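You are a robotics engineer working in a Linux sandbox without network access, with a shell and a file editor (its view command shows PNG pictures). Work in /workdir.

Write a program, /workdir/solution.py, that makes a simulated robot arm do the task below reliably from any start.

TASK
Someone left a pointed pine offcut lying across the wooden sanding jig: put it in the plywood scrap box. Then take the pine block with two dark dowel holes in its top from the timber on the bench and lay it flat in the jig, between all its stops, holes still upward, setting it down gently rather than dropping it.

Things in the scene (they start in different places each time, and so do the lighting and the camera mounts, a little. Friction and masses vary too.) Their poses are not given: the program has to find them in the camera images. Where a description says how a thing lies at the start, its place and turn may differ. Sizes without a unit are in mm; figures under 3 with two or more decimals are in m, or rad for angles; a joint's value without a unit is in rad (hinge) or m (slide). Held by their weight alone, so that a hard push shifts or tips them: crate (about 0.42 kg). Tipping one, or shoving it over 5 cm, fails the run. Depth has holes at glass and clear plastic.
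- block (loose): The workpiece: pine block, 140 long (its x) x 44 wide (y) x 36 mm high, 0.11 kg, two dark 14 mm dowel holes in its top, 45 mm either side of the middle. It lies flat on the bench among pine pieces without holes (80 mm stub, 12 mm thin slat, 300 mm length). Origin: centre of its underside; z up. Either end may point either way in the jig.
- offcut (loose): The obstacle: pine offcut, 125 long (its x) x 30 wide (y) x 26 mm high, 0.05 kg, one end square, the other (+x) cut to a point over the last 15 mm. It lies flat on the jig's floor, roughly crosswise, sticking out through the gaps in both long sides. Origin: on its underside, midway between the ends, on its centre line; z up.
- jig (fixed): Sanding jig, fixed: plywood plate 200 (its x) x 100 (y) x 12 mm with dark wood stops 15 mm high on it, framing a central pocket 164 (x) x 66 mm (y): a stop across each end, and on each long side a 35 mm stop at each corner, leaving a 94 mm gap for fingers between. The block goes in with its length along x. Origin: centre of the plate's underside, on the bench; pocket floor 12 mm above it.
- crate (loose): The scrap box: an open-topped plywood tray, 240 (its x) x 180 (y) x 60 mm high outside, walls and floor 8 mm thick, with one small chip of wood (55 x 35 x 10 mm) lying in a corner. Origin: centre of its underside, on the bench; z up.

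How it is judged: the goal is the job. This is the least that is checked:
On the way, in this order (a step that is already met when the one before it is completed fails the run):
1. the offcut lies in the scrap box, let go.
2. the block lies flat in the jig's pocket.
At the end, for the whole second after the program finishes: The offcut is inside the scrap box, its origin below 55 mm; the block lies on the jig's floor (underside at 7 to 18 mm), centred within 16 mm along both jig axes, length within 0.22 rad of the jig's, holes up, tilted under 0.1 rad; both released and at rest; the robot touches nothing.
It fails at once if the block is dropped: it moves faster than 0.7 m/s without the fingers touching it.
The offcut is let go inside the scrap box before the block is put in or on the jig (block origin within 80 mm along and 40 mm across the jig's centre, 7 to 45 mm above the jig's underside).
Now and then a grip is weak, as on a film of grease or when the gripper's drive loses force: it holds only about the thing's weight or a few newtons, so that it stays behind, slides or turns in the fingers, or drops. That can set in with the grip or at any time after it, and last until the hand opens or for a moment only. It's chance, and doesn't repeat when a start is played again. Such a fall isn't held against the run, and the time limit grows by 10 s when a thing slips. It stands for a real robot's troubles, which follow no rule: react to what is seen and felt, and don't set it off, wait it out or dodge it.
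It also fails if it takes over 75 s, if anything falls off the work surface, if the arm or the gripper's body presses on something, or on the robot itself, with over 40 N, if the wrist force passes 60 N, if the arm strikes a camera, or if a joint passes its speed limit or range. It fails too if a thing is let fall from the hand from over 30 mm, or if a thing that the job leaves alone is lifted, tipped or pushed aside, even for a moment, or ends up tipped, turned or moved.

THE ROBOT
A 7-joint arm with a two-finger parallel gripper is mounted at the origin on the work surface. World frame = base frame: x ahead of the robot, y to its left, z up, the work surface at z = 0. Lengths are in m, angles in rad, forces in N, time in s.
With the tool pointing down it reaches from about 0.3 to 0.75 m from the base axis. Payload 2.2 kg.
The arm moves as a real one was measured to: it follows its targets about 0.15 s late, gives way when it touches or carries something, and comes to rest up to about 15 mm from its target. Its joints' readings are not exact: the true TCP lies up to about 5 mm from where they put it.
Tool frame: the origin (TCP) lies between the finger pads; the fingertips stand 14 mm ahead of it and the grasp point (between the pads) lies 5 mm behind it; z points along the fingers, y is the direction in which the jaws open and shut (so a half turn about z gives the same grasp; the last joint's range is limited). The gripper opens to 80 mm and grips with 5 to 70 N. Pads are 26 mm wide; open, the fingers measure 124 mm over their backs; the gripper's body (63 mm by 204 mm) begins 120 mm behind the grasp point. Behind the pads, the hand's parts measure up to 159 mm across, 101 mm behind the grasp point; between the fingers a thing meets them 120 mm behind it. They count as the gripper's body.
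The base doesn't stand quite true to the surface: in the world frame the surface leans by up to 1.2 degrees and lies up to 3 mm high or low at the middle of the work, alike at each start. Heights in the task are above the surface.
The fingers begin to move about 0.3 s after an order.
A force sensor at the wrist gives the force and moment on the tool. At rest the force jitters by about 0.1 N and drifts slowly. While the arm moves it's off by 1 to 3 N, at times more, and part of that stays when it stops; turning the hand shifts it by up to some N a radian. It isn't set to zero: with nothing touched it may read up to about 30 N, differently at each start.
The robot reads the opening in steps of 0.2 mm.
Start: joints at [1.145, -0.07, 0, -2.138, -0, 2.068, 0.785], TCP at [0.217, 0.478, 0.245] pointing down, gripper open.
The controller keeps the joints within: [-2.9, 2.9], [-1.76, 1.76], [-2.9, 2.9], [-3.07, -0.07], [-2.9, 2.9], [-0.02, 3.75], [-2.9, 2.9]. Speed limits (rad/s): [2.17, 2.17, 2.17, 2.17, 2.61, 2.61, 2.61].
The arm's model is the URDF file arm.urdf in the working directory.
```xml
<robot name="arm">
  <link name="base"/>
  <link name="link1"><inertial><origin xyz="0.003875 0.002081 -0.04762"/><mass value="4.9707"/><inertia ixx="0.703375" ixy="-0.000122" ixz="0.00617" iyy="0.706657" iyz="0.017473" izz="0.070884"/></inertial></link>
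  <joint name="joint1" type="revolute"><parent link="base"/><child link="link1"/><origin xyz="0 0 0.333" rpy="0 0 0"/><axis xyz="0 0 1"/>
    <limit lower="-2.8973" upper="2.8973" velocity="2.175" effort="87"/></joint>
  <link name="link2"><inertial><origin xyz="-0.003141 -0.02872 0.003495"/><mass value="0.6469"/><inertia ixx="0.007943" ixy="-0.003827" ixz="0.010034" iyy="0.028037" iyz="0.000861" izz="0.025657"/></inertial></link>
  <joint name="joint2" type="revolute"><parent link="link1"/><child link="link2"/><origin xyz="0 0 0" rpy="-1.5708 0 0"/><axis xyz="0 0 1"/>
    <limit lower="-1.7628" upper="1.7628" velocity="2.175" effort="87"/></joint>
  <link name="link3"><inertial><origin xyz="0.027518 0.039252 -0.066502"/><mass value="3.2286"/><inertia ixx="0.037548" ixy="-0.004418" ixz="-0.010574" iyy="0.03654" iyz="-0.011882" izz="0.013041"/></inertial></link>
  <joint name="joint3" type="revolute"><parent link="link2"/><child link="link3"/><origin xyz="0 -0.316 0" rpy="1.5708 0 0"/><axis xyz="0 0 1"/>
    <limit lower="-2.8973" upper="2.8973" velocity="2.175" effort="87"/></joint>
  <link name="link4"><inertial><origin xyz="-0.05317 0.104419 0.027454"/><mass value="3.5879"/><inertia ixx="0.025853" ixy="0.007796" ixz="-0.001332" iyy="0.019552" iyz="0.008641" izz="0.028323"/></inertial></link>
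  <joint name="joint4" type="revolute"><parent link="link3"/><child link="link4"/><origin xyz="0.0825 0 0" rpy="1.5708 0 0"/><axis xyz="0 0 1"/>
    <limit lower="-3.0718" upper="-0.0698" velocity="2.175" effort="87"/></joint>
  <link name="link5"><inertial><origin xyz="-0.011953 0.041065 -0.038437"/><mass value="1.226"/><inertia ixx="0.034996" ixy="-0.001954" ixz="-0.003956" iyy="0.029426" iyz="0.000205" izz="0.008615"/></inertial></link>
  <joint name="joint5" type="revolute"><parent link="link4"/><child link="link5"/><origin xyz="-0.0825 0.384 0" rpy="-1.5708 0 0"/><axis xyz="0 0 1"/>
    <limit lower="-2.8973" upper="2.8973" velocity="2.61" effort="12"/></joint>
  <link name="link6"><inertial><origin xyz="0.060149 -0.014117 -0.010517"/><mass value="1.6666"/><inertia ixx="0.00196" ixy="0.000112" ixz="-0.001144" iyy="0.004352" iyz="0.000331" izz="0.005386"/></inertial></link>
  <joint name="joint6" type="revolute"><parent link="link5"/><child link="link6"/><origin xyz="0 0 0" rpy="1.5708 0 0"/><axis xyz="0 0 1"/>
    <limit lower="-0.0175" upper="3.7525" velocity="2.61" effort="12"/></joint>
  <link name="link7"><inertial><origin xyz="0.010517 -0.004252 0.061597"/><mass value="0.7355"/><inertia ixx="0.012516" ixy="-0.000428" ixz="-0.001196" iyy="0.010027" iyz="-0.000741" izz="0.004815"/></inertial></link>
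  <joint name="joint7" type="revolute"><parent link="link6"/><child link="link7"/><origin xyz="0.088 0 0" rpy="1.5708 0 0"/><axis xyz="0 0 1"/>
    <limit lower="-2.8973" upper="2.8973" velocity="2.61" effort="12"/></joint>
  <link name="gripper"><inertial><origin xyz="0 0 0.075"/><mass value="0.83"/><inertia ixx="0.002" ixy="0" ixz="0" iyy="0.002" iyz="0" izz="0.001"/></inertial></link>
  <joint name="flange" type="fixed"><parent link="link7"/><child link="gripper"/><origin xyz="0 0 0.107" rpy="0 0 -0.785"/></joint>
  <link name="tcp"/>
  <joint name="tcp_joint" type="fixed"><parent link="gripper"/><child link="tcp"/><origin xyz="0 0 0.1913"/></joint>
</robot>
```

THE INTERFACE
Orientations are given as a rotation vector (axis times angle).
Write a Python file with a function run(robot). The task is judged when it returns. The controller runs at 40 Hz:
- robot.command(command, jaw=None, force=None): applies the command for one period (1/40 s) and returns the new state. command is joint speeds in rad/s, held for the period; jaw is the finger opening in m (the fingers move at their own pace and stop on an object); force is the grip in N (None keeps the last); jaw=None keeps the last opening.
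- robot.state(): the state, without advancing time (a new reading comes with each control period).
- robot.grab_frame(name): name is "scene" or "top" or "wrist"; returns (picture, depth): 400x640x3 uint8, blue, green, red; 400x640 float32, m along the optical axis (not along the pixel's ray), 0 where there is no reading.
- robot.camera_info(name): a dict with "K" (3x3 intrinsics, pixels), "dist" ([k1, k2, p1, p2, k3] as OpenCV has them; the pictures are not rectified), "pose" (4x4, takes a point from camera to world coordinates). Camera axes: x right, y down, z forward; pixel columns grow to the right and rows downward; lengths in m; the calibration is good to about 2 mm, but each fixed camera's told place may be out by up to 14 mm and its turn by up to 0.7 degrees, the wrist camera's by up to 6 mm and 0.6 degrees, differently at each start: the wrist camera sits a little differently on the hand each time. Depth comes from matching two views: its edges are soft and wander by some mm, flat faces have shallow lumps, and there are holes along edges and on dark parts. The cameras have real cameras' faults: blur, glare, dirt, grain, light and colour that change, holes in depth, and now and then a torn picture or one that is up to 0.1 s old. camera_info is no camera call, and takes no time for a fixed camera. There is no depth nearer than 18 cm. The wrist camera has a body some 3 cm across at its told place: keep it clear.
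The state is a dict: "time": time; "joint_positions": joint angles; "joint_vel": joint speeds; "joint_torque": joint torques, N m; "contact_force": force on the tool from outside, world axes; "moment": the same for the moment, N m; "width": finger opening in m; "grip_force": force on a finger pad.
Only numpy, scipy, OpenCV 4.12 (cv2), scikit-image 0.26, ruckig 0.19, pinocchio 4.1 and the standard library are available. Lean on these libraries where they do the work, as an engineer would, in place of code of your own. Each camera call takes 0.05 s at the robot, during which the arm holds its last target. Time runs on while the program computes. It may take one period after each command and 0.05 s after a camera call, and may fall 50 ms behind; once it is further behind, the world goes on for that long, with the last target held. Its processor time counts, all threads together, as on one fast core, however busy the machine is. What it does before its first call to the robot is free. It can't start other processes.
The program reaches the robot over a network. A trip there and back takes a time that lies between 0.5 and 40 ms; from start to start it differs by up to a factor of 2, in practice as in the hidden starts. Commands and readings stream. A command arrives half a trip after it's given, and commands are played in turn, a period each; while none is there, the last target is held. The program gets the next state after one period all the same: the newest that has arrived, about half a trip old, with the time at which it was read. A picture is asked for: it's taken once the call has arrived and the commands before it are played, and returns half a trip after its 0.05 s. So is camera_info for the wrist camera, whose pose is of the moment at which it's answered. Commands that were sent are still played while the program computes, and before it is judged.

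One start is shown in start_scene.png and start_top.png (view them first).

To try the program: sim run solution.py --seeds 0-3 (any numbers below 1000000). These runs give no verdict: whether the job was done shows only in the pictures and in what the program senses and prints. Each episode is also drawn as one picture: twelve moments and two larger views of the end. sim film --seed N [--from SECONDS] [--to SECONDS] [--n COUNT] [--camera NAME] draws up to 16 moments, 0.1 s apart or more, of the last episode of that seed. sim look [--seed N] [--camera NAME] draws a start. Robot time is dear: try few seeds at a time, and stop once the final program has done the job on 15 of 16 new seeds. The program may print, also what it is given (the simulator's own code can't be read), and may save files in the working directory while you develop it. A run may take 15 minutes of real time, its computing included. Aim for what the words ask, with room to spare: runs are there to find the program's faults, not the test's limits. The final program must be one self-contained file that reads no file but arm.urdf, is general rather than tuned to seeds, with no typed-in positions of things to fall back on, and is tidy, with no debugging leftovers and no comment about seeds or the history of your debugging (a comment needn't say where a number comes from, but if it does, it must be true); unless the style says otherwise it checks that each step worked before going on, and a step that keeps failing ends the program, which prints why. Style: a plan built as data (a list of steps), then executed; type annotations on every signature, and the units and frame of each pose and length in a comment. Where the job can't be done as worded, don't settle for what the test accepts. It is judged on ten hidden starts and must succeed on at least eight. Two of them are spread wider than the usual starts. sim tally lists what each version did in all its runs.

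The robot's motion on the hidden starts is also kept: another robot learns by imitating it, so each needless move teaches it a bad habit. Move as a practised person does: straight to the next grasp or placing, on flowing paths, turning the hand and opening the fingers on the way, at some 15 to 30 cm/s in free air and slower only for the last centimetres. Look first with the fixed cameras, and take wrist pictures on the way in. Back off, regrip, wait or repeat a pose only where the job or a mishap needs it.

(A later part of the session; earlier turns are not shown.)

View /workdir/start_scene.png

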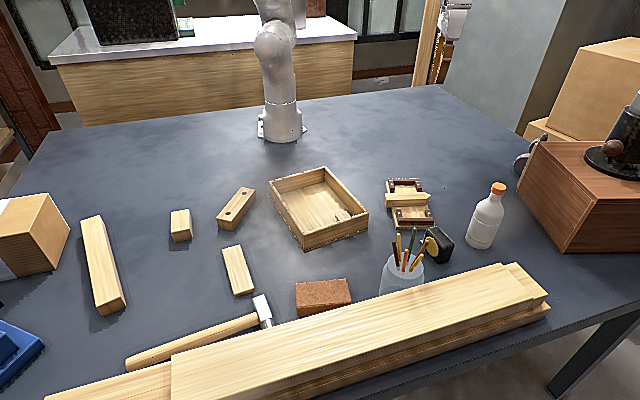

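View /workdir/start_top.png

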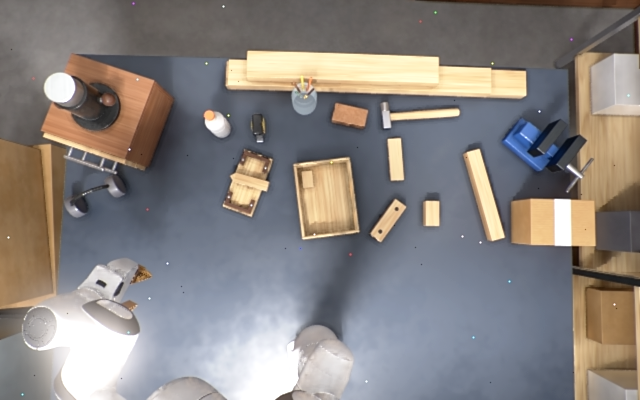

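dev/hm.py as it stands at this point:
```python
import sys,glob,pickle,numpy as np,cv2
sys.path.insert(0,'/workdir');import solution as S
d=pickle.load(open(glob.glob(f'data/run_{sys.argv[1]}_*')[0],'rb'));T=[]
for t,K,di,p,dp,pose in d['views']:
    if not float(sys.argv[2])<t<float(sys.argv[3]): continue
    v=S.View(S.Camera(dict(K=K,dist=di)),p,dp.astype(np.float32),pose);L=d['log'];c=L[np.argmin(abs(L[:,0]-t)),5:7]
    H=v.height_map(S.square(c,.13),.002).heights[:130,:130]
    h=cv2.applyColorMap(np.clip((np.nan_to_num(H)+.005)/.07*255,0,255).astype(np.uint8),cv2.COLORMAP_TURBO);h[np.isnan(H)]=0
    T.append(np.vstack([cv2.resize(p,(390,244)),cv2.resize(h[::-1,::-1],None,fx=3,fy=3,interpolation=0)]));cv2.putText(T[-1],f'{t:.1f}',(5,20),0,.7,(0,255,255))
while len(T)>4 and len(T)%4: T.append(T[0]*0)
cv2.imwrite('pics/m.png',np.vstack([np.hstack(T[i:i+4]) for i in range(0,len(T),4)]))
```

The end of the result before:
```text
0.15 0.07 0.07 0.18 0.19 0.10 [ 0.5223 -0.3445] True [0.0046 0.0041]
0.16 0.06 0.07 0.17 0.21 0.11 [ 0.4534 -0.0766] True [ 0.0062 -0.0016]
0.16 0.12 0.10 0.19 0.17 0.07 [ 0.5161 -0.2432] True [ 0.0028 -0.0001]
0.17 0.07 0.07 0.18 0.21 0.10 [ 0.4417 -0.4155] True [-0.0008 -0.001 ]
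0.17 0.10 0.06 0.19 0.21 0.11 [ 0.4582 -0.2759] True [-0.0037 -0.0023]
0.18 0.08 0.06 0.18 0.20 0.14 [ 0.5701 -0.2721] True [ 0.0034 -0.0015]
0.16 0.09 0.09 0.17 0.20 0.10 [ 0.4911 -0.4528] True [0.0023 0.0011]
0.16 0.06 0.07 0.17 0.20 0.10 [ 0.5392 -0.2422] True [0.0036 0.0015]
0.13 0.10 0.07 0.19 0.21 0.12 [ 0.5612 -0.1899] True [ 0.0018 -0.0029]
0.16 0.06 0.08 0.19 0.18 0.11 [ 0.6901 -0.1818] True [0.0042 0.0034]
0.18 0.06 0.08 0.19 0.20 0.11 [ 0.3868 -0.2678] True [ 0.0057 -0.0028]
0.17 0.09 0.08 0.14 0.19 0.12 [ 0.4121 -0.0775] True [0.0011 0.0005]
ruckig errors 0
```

```bash
cd /workdir; sim run solution.py --seeds 100-107 | tee data/b1.txt
cat > dev/ends.py <<'E'
import sys,re,cv2,numpy as np
F=re.findall(r'seed (\d+) drawn, picture: (\S+)',open(sys.argv[1]).read());T=[]
for s,f in F:
    im=cv2.imread(f)[675:];t=np.hstack([im[90:380,170:430],im[50:340,600+30:600+570]]).copy();cv2.putText(t,s,(5,22),0,.8,(0,255,255),2);T.append(t)
if len(T)%2:T.append(T[0]*0)
cv2.imwrite('pics/m.png',np.vstack([np.hstack(T[i:i+2]) for i in range(0,len(T),2)]))
E
python3 dev/ends.py data/b1.txt
```

View /workdir/pics/m.png

```text
seed 100: ran (18.88 s, 0.15 s of it while the program computed)
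  peaks (forces smoothed over 0.04 s; joint_speed as a share of its limit): {'wrist_N': 6.9, 'joint_speed': 0.67}
  printed:
    Done: the offcut is in the scrap box and the block lies in the jig.
seed 101: ran (18.52 s, 0.1 s of it while the program computed)
  peaks (forces smoothed over 0.04 s; joint_speed as a share of its limit): {'wrist_N': 9.61, 'joint_speed': 0.55}
  printed:
    Done: the offcut is in the scrap box and the block lies in the jig.
seed 102: ran (19.8 s, 0.37 s of it while the program computed)
  peaks (forces smoothed over 0.04 s; joint_speed as a share of its limit): {'wrist_N': 9.15, 'joint_speed': 0.54}
  printed:
    Done: the offcut is in the scrap box and the block lies in the jig.
seed 103: ran (19.74 s, 0.18 s of it while the program computed)
  peaks (forces smoothed over 0.04 s; joint_speed as a share of its limit): {'wrist_N': 8.39, 'joint_speed': 0.49}
  printed:
    Done: the offcut is in the scrap box and the block lies in the jig.
seed 104: ran (19.95 s, 0.34 s of it while the program computed)
  peaks (forces smoothed over 0.04 s; joint_speed as a share of its limit): {'wrist_N': 6.62, 'joint_speed': 0.43}
  printed:
    Done: the offcut is in the scrap box and the block lies in the jig.
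seed 105: ran (20.38 s, 0.53 s of it while the program computed)
  peaks (forces smoothed over 0.04 s; joint_speed as a share of its limit): {'wrist_N': 8.25, 'joint_speed': 0.55}
  printed:
    Done: the offcut is in the scrap box and the block lies in the jig.
seed 106: ran (22.62 s, 0.34 s of it while the program computed)
  peaks (forces smoothed over 0.04 s; joint_speed as a share of its limit): {'wrist_N': 8.7, 'joint_speed': 0.4}
  printed:
    12.3 s: could not lay the block in the jig: the block slipped from the fingers
    Done: the offcut is in the scrap box and the block lies in the jig.
seed 107: ran (21.42 s, 0.38 s of it while the program computed)
  peaks (forces smoothed over 0.04 s; joint_speed as a share of its limit): {'wrist_N': 7.91, 'joint_speed': 0.31}
  printed:
    Done: the offcut is in the scrap box and the block lies in the jig.
seed 100 drawn, picture: /workdir/pics/film_40_100.png
seed 101 drawn, picture: /workdir/pics/film_40_101.png
seed 102 drawn, picture: /workdir/pics/film_40_102.png
seed 103 drawn, picture: /workdir/pics/film_40_103.png
seed 104 drawn, picture: /workdir/pics/film_40_104.png
seed 105 drawn, picture: /workdir/pics/film_40_105.png
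seed 106 drawn, picture: /workdir/pics/film_40_106.png
seed 107 drawn, picture: /workdir/pics/film_40_107.png
8 run
```

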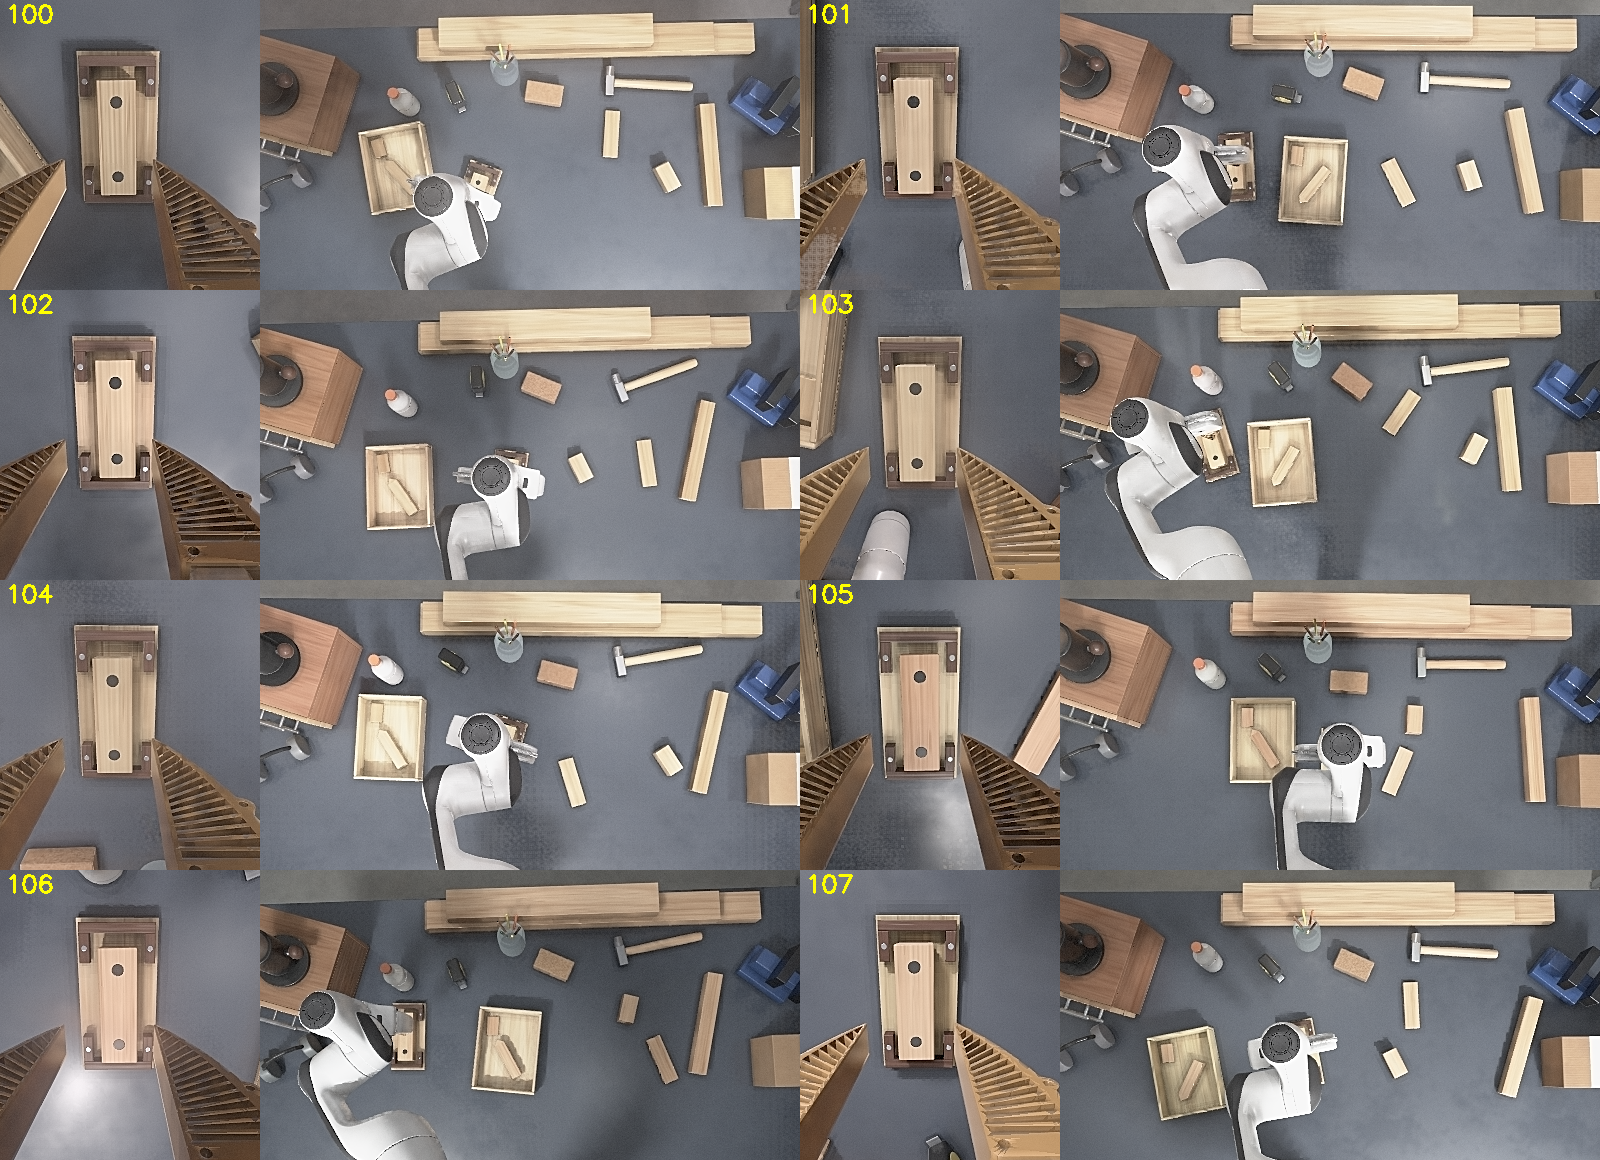

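```bash
cd /workdir; sed -n '/^class Job/,$p' solution.py; sim run solution.py --seeds 108-115 | tee data/b2.txt | grep -v drawn; python3 dev/ends.py data/b2.txt
```

View /workdir/pics/m.png

```text
class Job:
    """The steps, and what has been learnt about the scene. All poses are in the world frame."""

    jig: Pose
    crate: Pose
    free_end: int  # sign of the crate's own x at the end without the chip
    holes_up: bool  # whether a dowel hole has been seen in the block's top as it now lies
    scenery: HeightMap  # everything on the bench but the part being moved
    bench: Callable[[Array], float]  # world z (m) of the bench at a world xy (m)

    def __init__(self, robot: Robot) -> None:
        model = pin.buildModelFromUrdf("arm.urdf")
        self.robot, self.arm = robot, Arm(robot, model)
        self.home = self.arm.hand  # out of the top camera's way
        top, wrist = robot.camera_info("top"), robot.camera_info("wrist")
        self.top, self.wrist = Camera(top), Camera(wrist)
        self.top_pose = top["pose"].copy()  # 4x4, camera to world
        self.told_mount = np.linalg.inv(self.arm.tool(self.arm.target).homogeneous) @ wrist["pose"]
        self.mount = self.told_mount  # 4x4, wrist camera to tool
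        self.lies: dict[Part, Lie] = {}  # as last seen or felt
        self.lost: set[Part] = set()  # parts that must be looked for
        self.seen_close: set[Part] = set()  # parts that the wrist camera has measured
        self.held: Part | None = None
        self.held_offset = 0.0  # m, tool x of the held part's middle
        self.droop = 0.0  # m by which the held part may hang lower than in a true grip

    # Looking

    def top_view(self) -> View:
        """The top camera's view, with the depth of three frames merged."""
        frames = [self.robot.grab_frame("top") for _ in range(3)]
        return View(self.top, frames[-1][0], merged_depth([depth for _, depth in frames]), self.top_pose)

    def wrist_view(self) -> View:
        """The wrist camera's view, without the fingertips' depth."""
        picture, depth, tool = self.arm.photograph()
        depth, pad = depth.copy(), self.arm.state["width"] / 2
        for side in (-1, 1):
            tip = np.array([(x, side * y, TIP) for x in (-0.03, 0.017) for y in (pad - 0.004, pad + 0.02)])
            cv2.fillConvexPoly(depth, self.wrist.pixels(tip[[0, 1, 3, 2]], self.mount).astype(np.int32), 0.0)
        return View(self.wrist, picture, depth, tool @ self.mount)

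    def survey(self) -> None:
        """Find everything with the top camera, and calibrate the wrist camera on the fingertips."""
        view = self.top_view()

        def find(name: str, shape: Shape, area: Rect) -> Pose:
            match = view.search(shape, area, TOP_CELL)
            if not match.fits(ROUGH_FIT):
                raise StepFailed(f"the top camera does not show the {name}")
            return match.pose

        self.jig, self.crate = find("jig", JIG, SURVEY_AREA), find("scrap box", CRATE, SURVEY_AREA)
        block = view.without(self.jig, JIG_OUTLINE).without(self.crate, CRATE_OUTLINE).find_block()
        if block is None:
            raise StepFailed("the top camera does not show the block")
        self.lies[BLOCK], self.holes_up = block, view.shows_hole(block)
        self.lies[OFFCUT] = Lie(find("offcut", OFFCUT.shape(JIG_FLOOR), square(self.jig.xy, 0.05)), JIG_FLOOR)
        self.scenery = scenery_map(view, self.home.xy)
        floor = view.height_map(square(self.crate.xy, 0.15), TOP_CELL)
        corners = {(x, y): floor.within(self.crate, square(np.array([0.075 * x, 0.052 * y]), 0.014))
                   for x in (-1, 1) for y in (-1, 1)}
        self.free_end = -max(corners, key=lambda c: np.median(corners[c]) if len(corners[c]) else 0.0)[0]

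        depths = [self.arm.photograph()[1] for _ in range(2)]
        self.mount = np.mean([calibrated_mount(self.wrist, depth, self.told_mount, self.arm.state["width"])
                              for depth in depths], axis=0)
        self.bench = self.wrist_view().bench_z

    def adopt_jig(self, jig: Pose) -> None:
        """Take the jig's pose from the wrist camera, and move what the top camera saw along with it."""
        shift, block = jig.xy - self.jig.xy, self.lies[BLOCK]
        self.jig, self.crate = jig, replace(self.crate, xy=self.crate.xy + shift)
        self.lies[BLOCK] = replace(block, pose=replace(block.pose, xy=block.pose.xy + shift))
        self.scenery = replace(self.scenery, origin=self.scenery.origin + shift)
        self.top_pose[:2, 3] += shift

    def is_lost(self, part: Part) -> bool:
        return part in self.lost

    def is_astray(self, part: Part) -> bool:
        """Whether a part has yet to be seen lying where it belongs."""
        lie = self.lies[part]
        if part is OFFCUT:
            return not (inside(self.crate.to_own(lie.pose.xy), (-0.1, 0.1, -0.07, 0.07)) and lie.base < 0.025)
        return not (self.holes_up and inside(self.jig.to_own(lie.pose.xy), (-0.012, 0.012, -0.012, 0.012))
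                    and abs(half_turn_wrap(lie.pose.yaw - self.jig.yaw)) < 0.15
                    and lie.base < JIG_FLOOR + 0.005 and np.linalg.norm(lie.slope) < 0.07)

    # Moving

    def safe_zs(self, hands: list[Pose], pieces: list[Piece]) -> Array:
        """For each hand pose, the lowest TCP z (m, world) at which the pieces clear the scenery."""
        obstacles = self.scenery.grown(SIDE_CLEARANCE)
        return np.array([self.bench(hand.xy) + CLEARANCE
                         + max(obstacles.within(hand, rect).max(initial=0.0) - lowest for rect, lowest in pieces)
                         for hand in hands])

    def easiest(self, hands: list[Pose], extra: Callable[[Pose], float] = lambda hand: 0.0) -> Pose:
        """The hand pose that takes the least turning (rad, plus extra) without crowding tall neighbours."""
        crowding = np.maximum(self.safe_zs(hands, HAND) - [hand.z for hand in hands], 0.0)
        turning = [abs(hand.yaw - self.arm.level.goal[2]) + extra(hand) for hand in hands]
        return hands[int(np.argmin(100 * crowding + turning))]

    def check_hold(self) -> None:
        """Fail if the jaws have closed past the held part; allow for a slide if the grip weakens."""
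        state = self.arm.state
        if self.held and not self.held.is_between(state["width"]):
            raise StepFailed(f"the {self.held.name} slipped from the fingers")
        if self.held and state["grip_force"] < 0.5 * self.arm.grip:
            self.droop = max(self.droop, SLIDE)

    def travel(self, goal: Pose, within: float, jaw: float | None = None) -> None:
        """Arc up, over whatever is in the way and down toward goal, setting the opening to jaw (m) on
        the way. Returns, still moving, when within (m) of the vertical through goal."""
        arm = self.arm
        if not REACH[0] <= np.linalg.norm(goal.xy) <= REACH[1]:
            raise StepFailed("the place is out of the arm's reach")
        pieces = [FINGERS, *HAND]
        if self.held:
            x0, x1, y0, y1 = self.held.outline
            pieces.append(((x0 + self.held_offset, x1 + self.held_offset, y0, y1), -GRIP_HEIGHT))
        start = arm.level.position
        way = np.r_[goal.xy, goal.yaw] - start
        length = float(np.linalg.norm(way[:2]))
        shares = np.linspace(0, 1, int(length / 0.02) + 3)
        floors = self.safe_zs([Pose(start[:2] + s * way[:2], start[2] + s * way[2]) for s in shares], pieces)

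        def cleared() -> bool:
            self.check_hold()
            return arm.hand.z > floors[shares * length < 0.08].max() + self.droop - CLEARANCE - 0.01

        def arriving() -> bool:
            self.check_hold()
            ahead = (1 - shares) * length <= arm.distance_left
            z = max(goal.z, floors[ahead].max()) + self.droop
            arm.aim_z(z, RISE_SPEED if z > arm.hand.z else APPROACH_SPEED)
            return arm.lined_up(within)

        arm.aim_z(max(goal.z, floors.max()) + self.droop, RISE_SPEED)
        if not arm.run_until(cleared, 3.0):
            raise StepFailed("the hand does not rise")
        arm.pressing, arm.jaw = False, jaw or arm.jaw
        arm.aim(goal.xy, goal.yaw)
        if not arm.run_until(arriving):
            raise StepFailed("the arm did not get to its goal")

    def lower(self, slow_z: float, end_z: float, stop: Callable[[], bool]) -> None:
        """Go down briskly to TCP slow_z and creep on toward end_z (m, world) until stop() holds."""
        arm = self.arm
        arm.zero_force()
        if arm.vertical.position[0] > slow_z + 0.006:
            arm.vertical.aim([slow_z], [APPROACH_SPEED], -TOUCH_SPEED)
            arm.run_until(lambda: arm.vertical.position[0] <= slow_z or stop())
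        arm.aim_z(end_z, TOUCH_SPEED)
        arm.run_until(stop, (arm.vertical.position[0] - end_z) / TOUCH_SPEED + 0.6)

    def let_go(self, part: Part) -> None:
        """Stop pressing down and open the jaws."""
        arm = self.arm
        arm.pressing = True
        arm.aim_z(arm.hand.z - 0.001, TOUCH_SPEED)
        arm.jaw, arm.grip = part.opening, GRIP_FORCE
        self.held, self.droop = None, 0.0
        if not arm.run_until(lambda: arm.state["width"] > part.width + JAW_GAP / 2, 2.0):
            raise StepFailed("the jaws did not open")

    # Picking

    def finger_room(self, part: Part, grasp: Pose, view: View) -> float:
        """Tool x (m) of the part's middle for the grip nearest to grasp at which both fingers have room."""
        grid = view.height_map(square(grasp.xy, 0.08), WRIST_CELL)
        tips = self.lies[part].base + TIP_GAP
        near, far = part.width / 2 + 0.006, part.opening / 2 + 0.01

        def cost(offset: float) -> float:
            in_the_way = sum(int((grid.within(grasp, (-offset - 0.015, -offset + 0.015, *y)) > tips).sum())
                             for y in ((near, far), (-far, -near)))
            return in_the_way * WRIST_CELL ** 2 + 0.003 * abs(offset)

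        return min((0.0, 0.013, -0.013, 0.026, -0.026), key=cost)

    def close_in(self, part: Part) -> None:
        """Sink toward a part, steering by wrist pictures, until two in a row agree on where it is."""
        arm, lie = self.arm, self.lies[part]
        rise = np.linalg.norm(lie.slope) * part.length / 2  # m, of its higher end
        hover = self.bench(lie.pose.xy) + lie.base + rise + part.thickness + TIP + 0.015  # m, world z of the TCP
        with_jig = part is OFFCUT and part not in self.seen_close
        arm.aim_z(hover, APPROACH_SPEED)
        previous, trouble = None, f"the wrist camera does not show the {part.name}"
        for above in (0.08, 0.045, 0.02, 0.01, 0.01):
            arm.run_until(lambda: arm.hand.z < hover + above, 2.0)
            view = self.wrist_view()
            reach = 0.015 if previous else 0.04
            lie = view.locate(part, self.lies[part], reach)
            if lie is None:
                continue
            self.lies[part] = lie
            yaw = arm.level.goal[2]
            grasp = Pose(lie.pose.xy, yaw + half_turn_wrap(lie.pose.yaw - yaw))
            self.held_offset = self.finger_room(part, grasp, view)
            arm.aim(grasp.to_world(np.array([-self.held_offset, 0.0])), grasp.yaw)
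            arm.tick()
            if with_jig:
                jig = view.refine(JIG, self.jig, WRIST_CELL, reach)
                if not jig.fits(CLOSE_FIT):
                    trouble = "the wrist camera does not show the jig"
                    continue
                self.adopt_jig(replace(jig.pose, z=view.bench_z(jig.pose.xy)))
            if part is BLOCK and not self.holes_up:
                self.holes_up = view.shows_hole(lie)
                if not self.holes_up:
                    trouble = "the block does not lie with its holes up"
                    continue
            if previous and np.linalg.norm(np.r_[lie.pose.xy - previous.xy, lie.pose.z - previous.z]) < 0.005:
                self.bench = view.bench_z
                return
            previous, trouble = lie.pose, f"the wrist pictures disagree on where the {part.name} is"
        raise StepFailed(trouble)

    def clear_from_scenery(self, part: Part) -> None:
        """Take a part out of the scenery at the place where the survey found it."""
        if part not in self.seen_close:
            lie = self.lies[part]
            self.scenery.heights[self.scenery.covered(part, lie.pose, 0.015)] = lie.base

    def pick(self, part: Part) -> None:
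        """Grip a part across its width."""
        arm, lie = self.arm, self.lies[part]
        z = self.bench(lie.pose.xy) + lie.base + GRIP_HEIGHT
        grasp = self.easiest([Pose(lie.pose.xy, yaw, z) for yaw in hand_yaws(lie.pose.xy, lie.pose.yaw)])
        self.travel(replace(grasp, z=grasp.z + LOOK_RISE), 0.04, jaw=part.opening)
        self.close_in(part)
        self.clear_from_scenery(part)
        self.seen_close.add(part)
        if not arm.run_until(lambda: arm.lined_up(0.006), 3.0):
            raise StepFailed(f"the hand does not settle over the {part.name}")
        lie = self.lies[part]
        slope = lie.slope @ rotation(arm.level.goal[2])[:, 0]  # rise per m of tool x
        z = lie.pose.z - slope * self.held_offset + GRIP_HEIGHT
        self.lower(z + 0.015, z, lambda: arm.hand.z < z + 0.007 or arm.push[2] > 2 * TOUCH_FORCE)
        if arm.hand.z > z + 0.012:
            raise StepFailed(f"the fingers met something on the way down to the {part.name}")
        arm.aim_z(max(z, arm.hand.z - 0.007), TOUCH_SPEED)
        arm.jaw, arm.grip = 0.0, GRIP_FORCE
        arm.run_until(lambda: arm.state["grip_force"] > 1.0, 1.2)
        arm.pressing = True
        arm.run_until(lambda: arm.state["grip_force"] > 0.7 * GRIP_FORCE, 0.4)
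        if not part.is_between(arm.state["width"]):
            raise StepFailed(f"the jaws closed to {arm.state['width'] * 1000:.0f} mm, not on the {part.name}")
        self.held, self.droop = part, abs(slope) * part.length / 2

    # Placing

    def set_down(self, part: Part, hand: Pose, base: float) -> None:
        """Lay the held part on a floor of height base (m), let go, and look at it on the way up.
        hand is the hand's pose at touchdown if it holds the part by its middle."""
        arm, z = self.arm, hand.z
        self.travel(Pose(hand.to_world(np.array([-self.held_offset, 0.0])), hand.yaw, z + 0.035), 0.025)

        def landed() -> bool:
            self.check_hold()
            arm.pressing = arm.push[2] > TOUCH_FORCE
            if arm.pressing and arm.hand.z > z + 0.008:
                # It hangs low or askew: an eased grip lets the floor push it flat.
                arm.grip = EASED_GRIP_FORCE
                return arm.push[2] > PRESS_FORCE
            return arm.pressing

        self.lower(z + 0.015 + self.droop, z - 0.015, landed)
        self.let_go(part)
        self.lies[part] = Lie(hand, base)
        arm.aim_z(z + 0.13, RISE_SPEED)
        for above in (0.055, 0.09, 0.12):
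            arm.run_until(lambda: arm.hand.z > z + above, 2.0)
            arm.pressing = False
            lie = self.wrist_view().locate(part, Lie(hand, base), 0.02)
            if lie:
                self.lies[part] = lie
                if not self.is_astray(part):
                    return
        raise StepFailed(f"the {part.name} is not seen lying where it belongs")

    def put_in_crate(self, part: Part) -> None:
        """Lay the held part on the crate's floor, clear of the walls and the chip."""
        xy, block = self.crate.to_world(np.array([0.02 * self.free_end, 0.0])), self.lies[BLOCK].pose
        hands = [Pose(xy, yaw, self.bench(xy) + CRATE_FLOOR + GRIP_HEIGHT)
                 for skew in np.linspace(-0.6, 0.6, 7) for yaw in hand_yaws(xy, self.crate.yaw + skew)]

        def next_turn(hand: Pose) -> float:
            return 0.9 * min(abs(yaw - hand.yaw) for yaw in hand_yaws(block.xy, block.yaw))

        self.set_down(part, self.easiest(hands, next_turn), CRATE_FLOOR)

    def add_to_scenery(self, part: Part) -> None:
        """Count a part that has been put away as scenery from now on."""
        lie = self.lies[part]
        cells = self.scenery.covered(part, lie.pose, 0.003)
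        self.scenery.heights[cells] = np.maximum(self.scenery.heights[cells], lie.base + part.thickness)

    def put_in_jig(self, part: Part) -> None:
        """Lay the held part in the middle of the jig's pocket."""
        jig = self.jig
        hands = [Pose(jig.xy, yaw, jig.z + JIG_FLOOR + GRIP_HEIGHT) for yaw in hand_yaws(jig.xy, jig.yaw)]
        self.set_down(part, self.easiest(hands), JIG_FLOOR)

    def come_to_rest(self) -> None:
        """Let the last motion run out."""
        self.arm.run_until(lambda: np.abs(self.arm.state["joint_vel"]).max() < 0.03, 1.5)

    # Mishaps

    def free_hand(self, part: Part) -> None:
        """Stop carrying, and put the part down if it is still between the fingers."""
        arm = self.arm
        arm.pressing = True
        if self.held:
            arm.aim(arm.hand.xy, arm.hand.yaw)
            self.lies[part] = replace(self.lies[part], pose=arm.hand)
        if self.held and part.is_between(arm.state["width"]):
            floor = self.bench(arm.hand.xy) + GRIP_HEIGHT - 0.01
            self.lower(arm.hand.z, floor, lambda: arm.push[2] > 2 * TOUCH_FORCE)
        if arm.state["grip_force"] > 1.0 and arm.state["width"] > 0.005:
            self.let_go(part)
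        self.held, self.droop, arm.jaw = None, 0.0, part.opening

    def relocate(self, part: Part) -> None:
        """Find a part that got away: from above where it was last, failing that with the top camera."""
        arm = self.arm
        self.free_hand(part)
        self.clear_from_scenery(part)
        last = self.lies[part].pose.xy
        radius = float(np.linalg.norm(last))
        xy = last * np.clip(radius, REACH[0] + 0.02, REACH[1] - 0.03) / radius
        over = self.easiest([Pose(xy, yaw, self.bench(xy) + SEARCH_HEIGHT) for yaw in hand_yaws(xy, arm.hand.yaw)])
        for stand, look, reach, cell in ((over, self.wrist_view, 0.2, WRIST_CELL),
                                         (self.home, self.top_view, 0.35, TOP_CELL)):
            self.travel(stand, 0.01)
            arm.run_until(lambda: arm.hand.z > stand.z - 0.01 and arm.lined_up(0.005), 2.0)
            view = look()
            lie = view.find_new(part, self.scenery, square(last, reach), cell)
            if lie is None:
                continue
            self.lies[part] = lie
            if part is BLOCK:
                self.holes_up = view.shows_hole(lie)
            self.lost.discard(part)
            return
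        raise StepFailed(f"the {part.name} is not to be seen near where it got away")


@dataclass(frozen=True)
class Step:
    """One entry of the plan."""
    name: str
    action: Callable[..., None]  # a method of Job, given the part if there is one
    part: Part | None = None
    needed: Callable[[Job, Part], bool] | None = None  # the step is skipped unless this holds
    back: int = 0  # steps to go back when this one fails


PLAN: list[Step] = [
    Step("survey the bench", Job.survey),
    Step("find the offcut again", Job.relocate, OFFCUT, Job.is_lost),
    Step("pick up the offcut", Job.pick, OFFCUT, Job.is_astray, back=1),
    Step("put the offcut in the scrap box", Job.put_in_crate, OFFCUT, Job.is_astray, back=2),
    Step("note where the offcut lies", Job.add_to_scenery, OFFCUT),
    Step("find the block again", Job.relocate, BLOCK, Job.is_lost),
    Step("pick up the block", Job.pick, BLOCK, Job.is_astray, back=1),
    Step("lay the block in the jig", Job.put_in_jig, BLOCK, Job.is_astray, back=2),
    Step("come to rest", Job.come_to_rest),
]


def run(robot: Robot) -> None:
    """Carry out the plan, going back after a failed step and giving up on one that keeps failing."""
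    job = Job(robot)
    failures = [0] * len(PLAN)
    index = 0
    while index < len(PLAN):
        step = PLAN[index]
        try:
            if step.needed is None or step.needed(job, step.part):
                step.action(job, *([step.part] if step.part else []))
            index += 1
        except StepFailed as reason:
            failures[index] += 1
            print(f"{job.arm.state['time']:.1f} s: could not {step.name}: {reason}")
            if failures[index] == ATTEMPTS:
                print(f"Stopped: {ATTEMPTS} tries to {step.name} failed, the last because {reason}.")
                return
            if step.part:
                job.lost.add(step.part)
            index -= step.back
    print("Done: the offcut is in the scrap box and the block lies in the jig.")
seed 108: ran (19.07 s, 0.13 s of it while the program computed)
  peaks (forces smoothed over 0.04 s; joint_speed as a share of its limit): {'wrist_N': 6.2, 'joint_speed': 0.41}
  printed:
    Done: the offcut is in the scrap box and the block lies in the jig.
seed 109: ran (23.52 s, 0.19 s of it while the program computed)
  peaks (forces smoothed over 0.04 s; joint_speed as a share of its limit): {'wrist_N': 9.24, 'joint_speed': 0.5}
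  printed:
    13.2 s: could not lay the block in the jig: the block slipped from the fingers
    Done: the offcut is in the scrap box and the block lies in the jig.
seed 110: ran (19.12 s, 0.24 s of it while the program computed)
  peaks (forces smoothed over 0.04 s; joint_speed as a share of its limit): {'wrist_N': 9.2, 'joint_speed': 0.44}
  printed:
    Done: the offcut is in the scrap box and the block lies in the jig.
seed 111: ran (19.62 s, 0.22 s of it while the program computed)
  peaks (forces smoothed over 0.04 s; joint_speed as a share of its limit): {'wrist_N': 7.11, 'joint_speed': 0.36}
  printed:
    Done: the offcut is in the scrap box and the block lies in the jig.
seed 112: ran (20.79 s, 0.12 s of it while the program computed)
  peaks (forces smoothed over 0.04 s; joint_speed as a share of its limit): {'wrist_N': 6.99, 'joint_speed': 0.5}
  printed:
    Done: the offcut is in the scrap box and the block lies in the jig.
seed 113: ran (20.75 s, 0.13 s of it while the program computed)
  peaks (forces smoothed over 0.04 s; joint_speed as a share of its limit): {'wrist_N': 7.0, 'joint_speed': 0.48}
  printed:
    Done: the offcut is in the scrap box and the block lies in the jig.
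seed 114: ran (19.07 s, 0.41 s of it while the program computed)
  peaks (forces smoothed over 0.04 s; joint_speed as a share of its limit): {'wrist_N': 7.99, 'joint_speed': 0.54}
  printed:
    Done: the offcut is in the scrap box and the block lies in the jig.
seed 115: ran (18.17 s, 0.18 s of it while the program computed)
  peaks (forces smoothed over 0.04 s; joint_speed as a share of its limit): {'wrist_N': 7.86, 'joint_speed': 0.49}
  printed:
    Done: the offcut is in the scrap box and the block lies in the jig.
8 run
```

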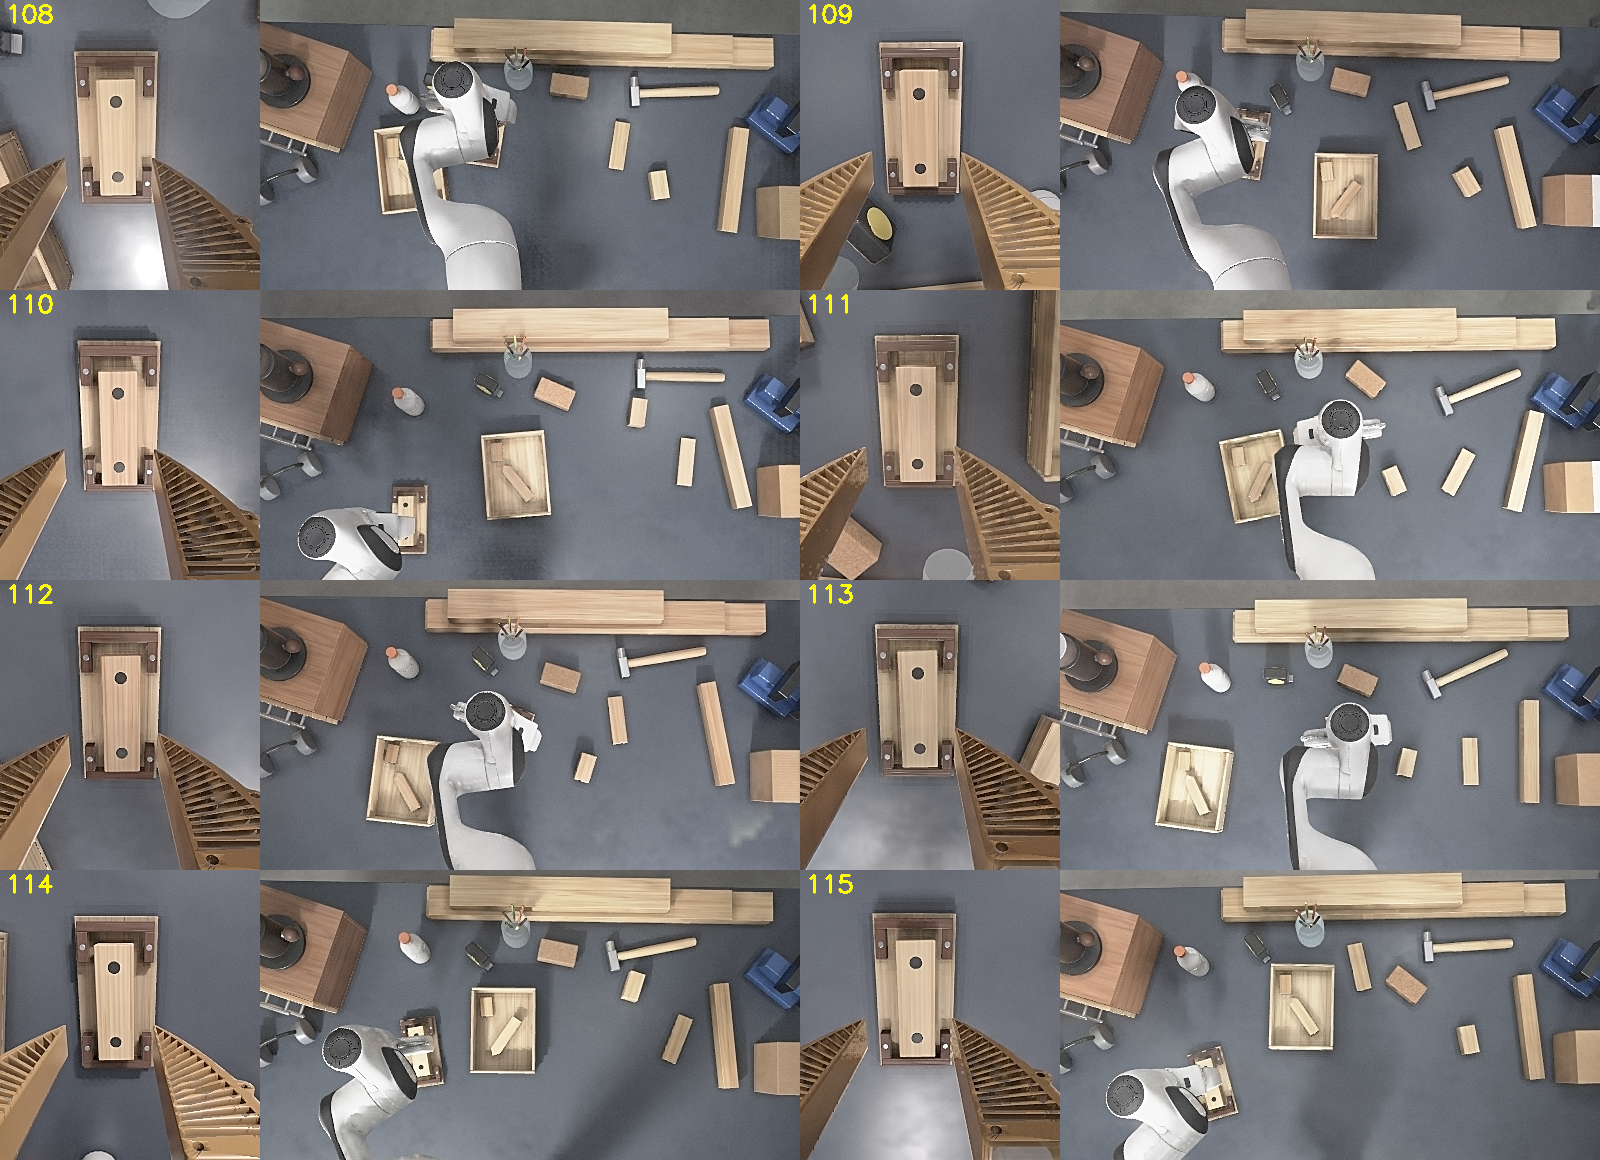

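```bash
cd /workdir; sim tally; python3 - <<'E'
import re,cv2,numpy as np
F=dict(re.findall(r'seed (\d+) drawn, picture: (\S+)',open('data/b2.txt').read()))
cv2.imwrite('pics/m.png',np.vstack([cv2.imread(F[s])[:675] for s in ('109','108')]))
E
rm -rf __pycache__; ls
```

View /workdir/pics/m.png

```text
version 1, dev/cap.py: 1 runs, on seeds 1; peak wrist force 0 N, highest fall 0 mm, largest shift of a thing to be left alone 0 mm
version 2, dev/cap.py: 11 runs, on seeds 2-12; peak wrist force 0 N, highest fall 0 mm, largest shift of a thing to be left alone 0 mm
version 3, dev/mot.py: 1 runs, on seeds 3; peak wrist force 1 N, highest fall 0 mm, largest shift of a thing to be left alone 0 mm
version 4, dev/wrap.py: 1 runs, on seeds 1; peak wrist force 18 N, highest fall 0 mm, largest shift of a thing to be left alone 0 mm
version 5, dev/wrap.py: 1 runs, on seeds 1; peak wrist force 8 N, highest fall 0 mm, largest shift of a thing to be left alone 0 mm
version 6, dev/wrap.py: 6 runs, on seeds 2-7; peak wrist force 62 N, highest fall 0 mm, largest shift of a thing to be left alone 0 mm
version 7, dev/wrap.py: 6 runs, on seeds 7-12; peak wrist force 8 N, highest fall 0 mm, largest shift of a thing to be left alone 0 mm
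version 8, dev/i1.py: 1 runs, on seeds 7; peak wrist force 10 N, highest fall 39 mm, largest shift of a thing to be left alone 8 mm
version 9, dev/i1.py: 1 runs, on seeds 7; peak wrist force 4 N, highest fall 15 mm, largest shift of a thing to be left alone 3 mm
version 10, dev/i2.py: 1 runs, on seeds 7; peak wrist force 7 N, highest fall 48 mm, largest shift of a thing to be left alone 0 mm
version 11, dev/i3.py: 2 runs, on seeds 3; peak wrist force 10 N, highest fall 10 mm, largest shift of a thing to be left alone 0 mm
version 12, solution.py as it stands: 16 runs, on seeds 100-115; peak wrist force 10 N, highest fall 0 mm, largest shift of a thing to be left alone 0 mm
arm.urdf
data
dev
pics
solution.py
start_scene.png
start_top.png
```

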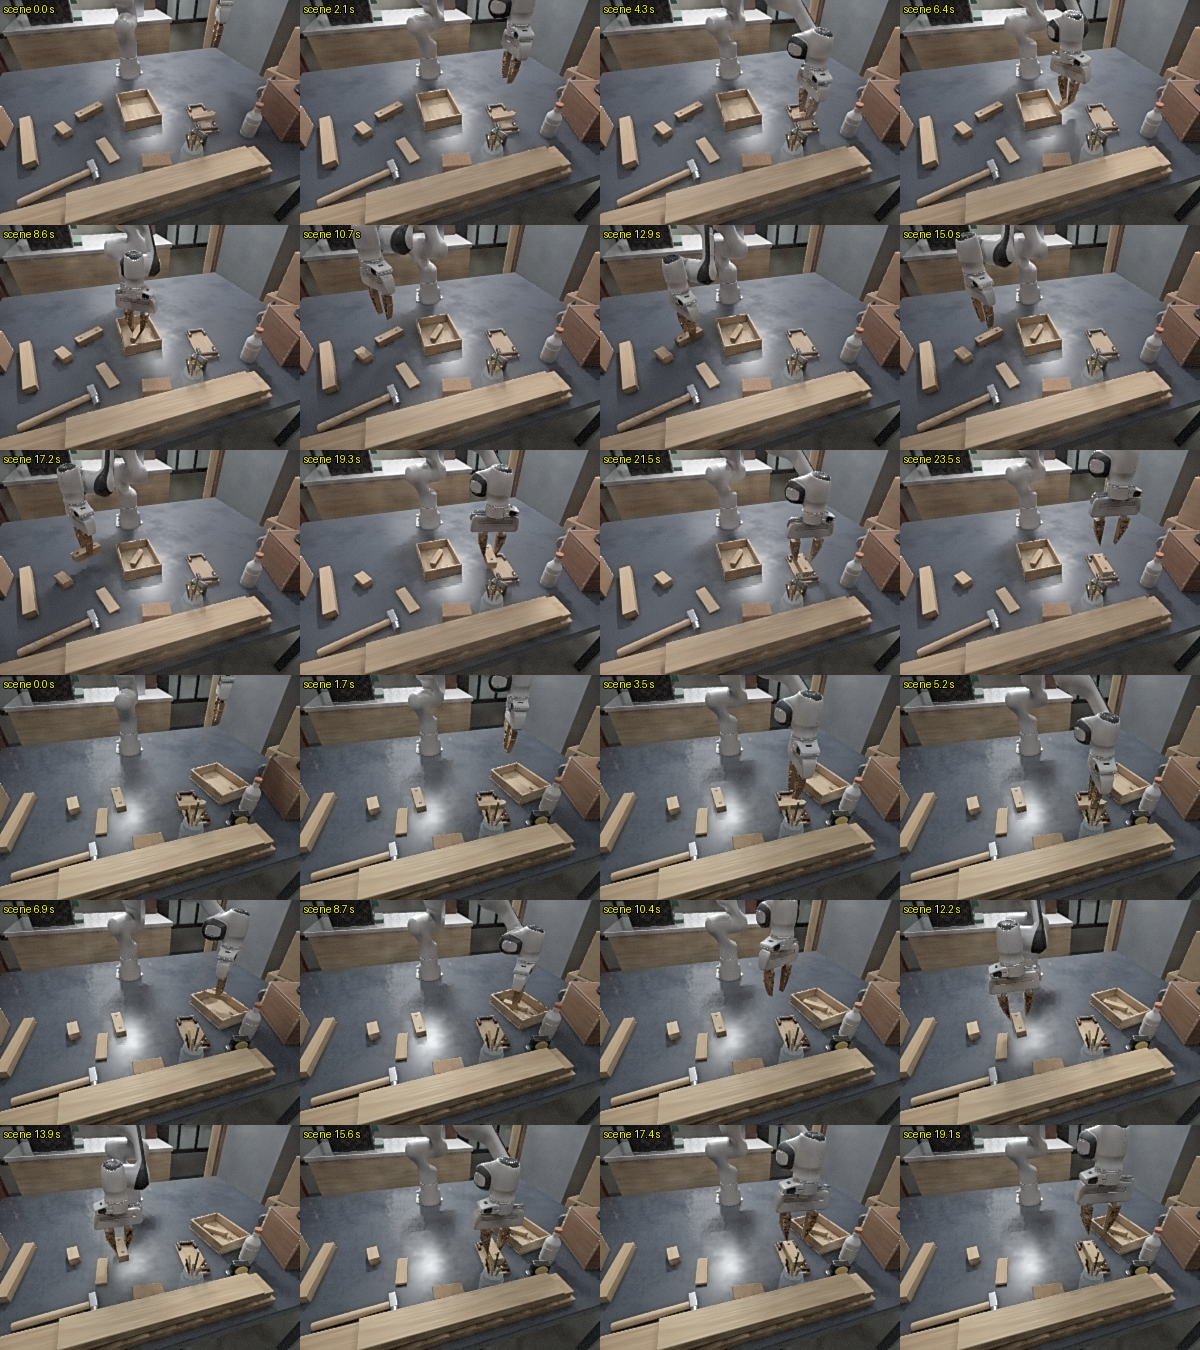

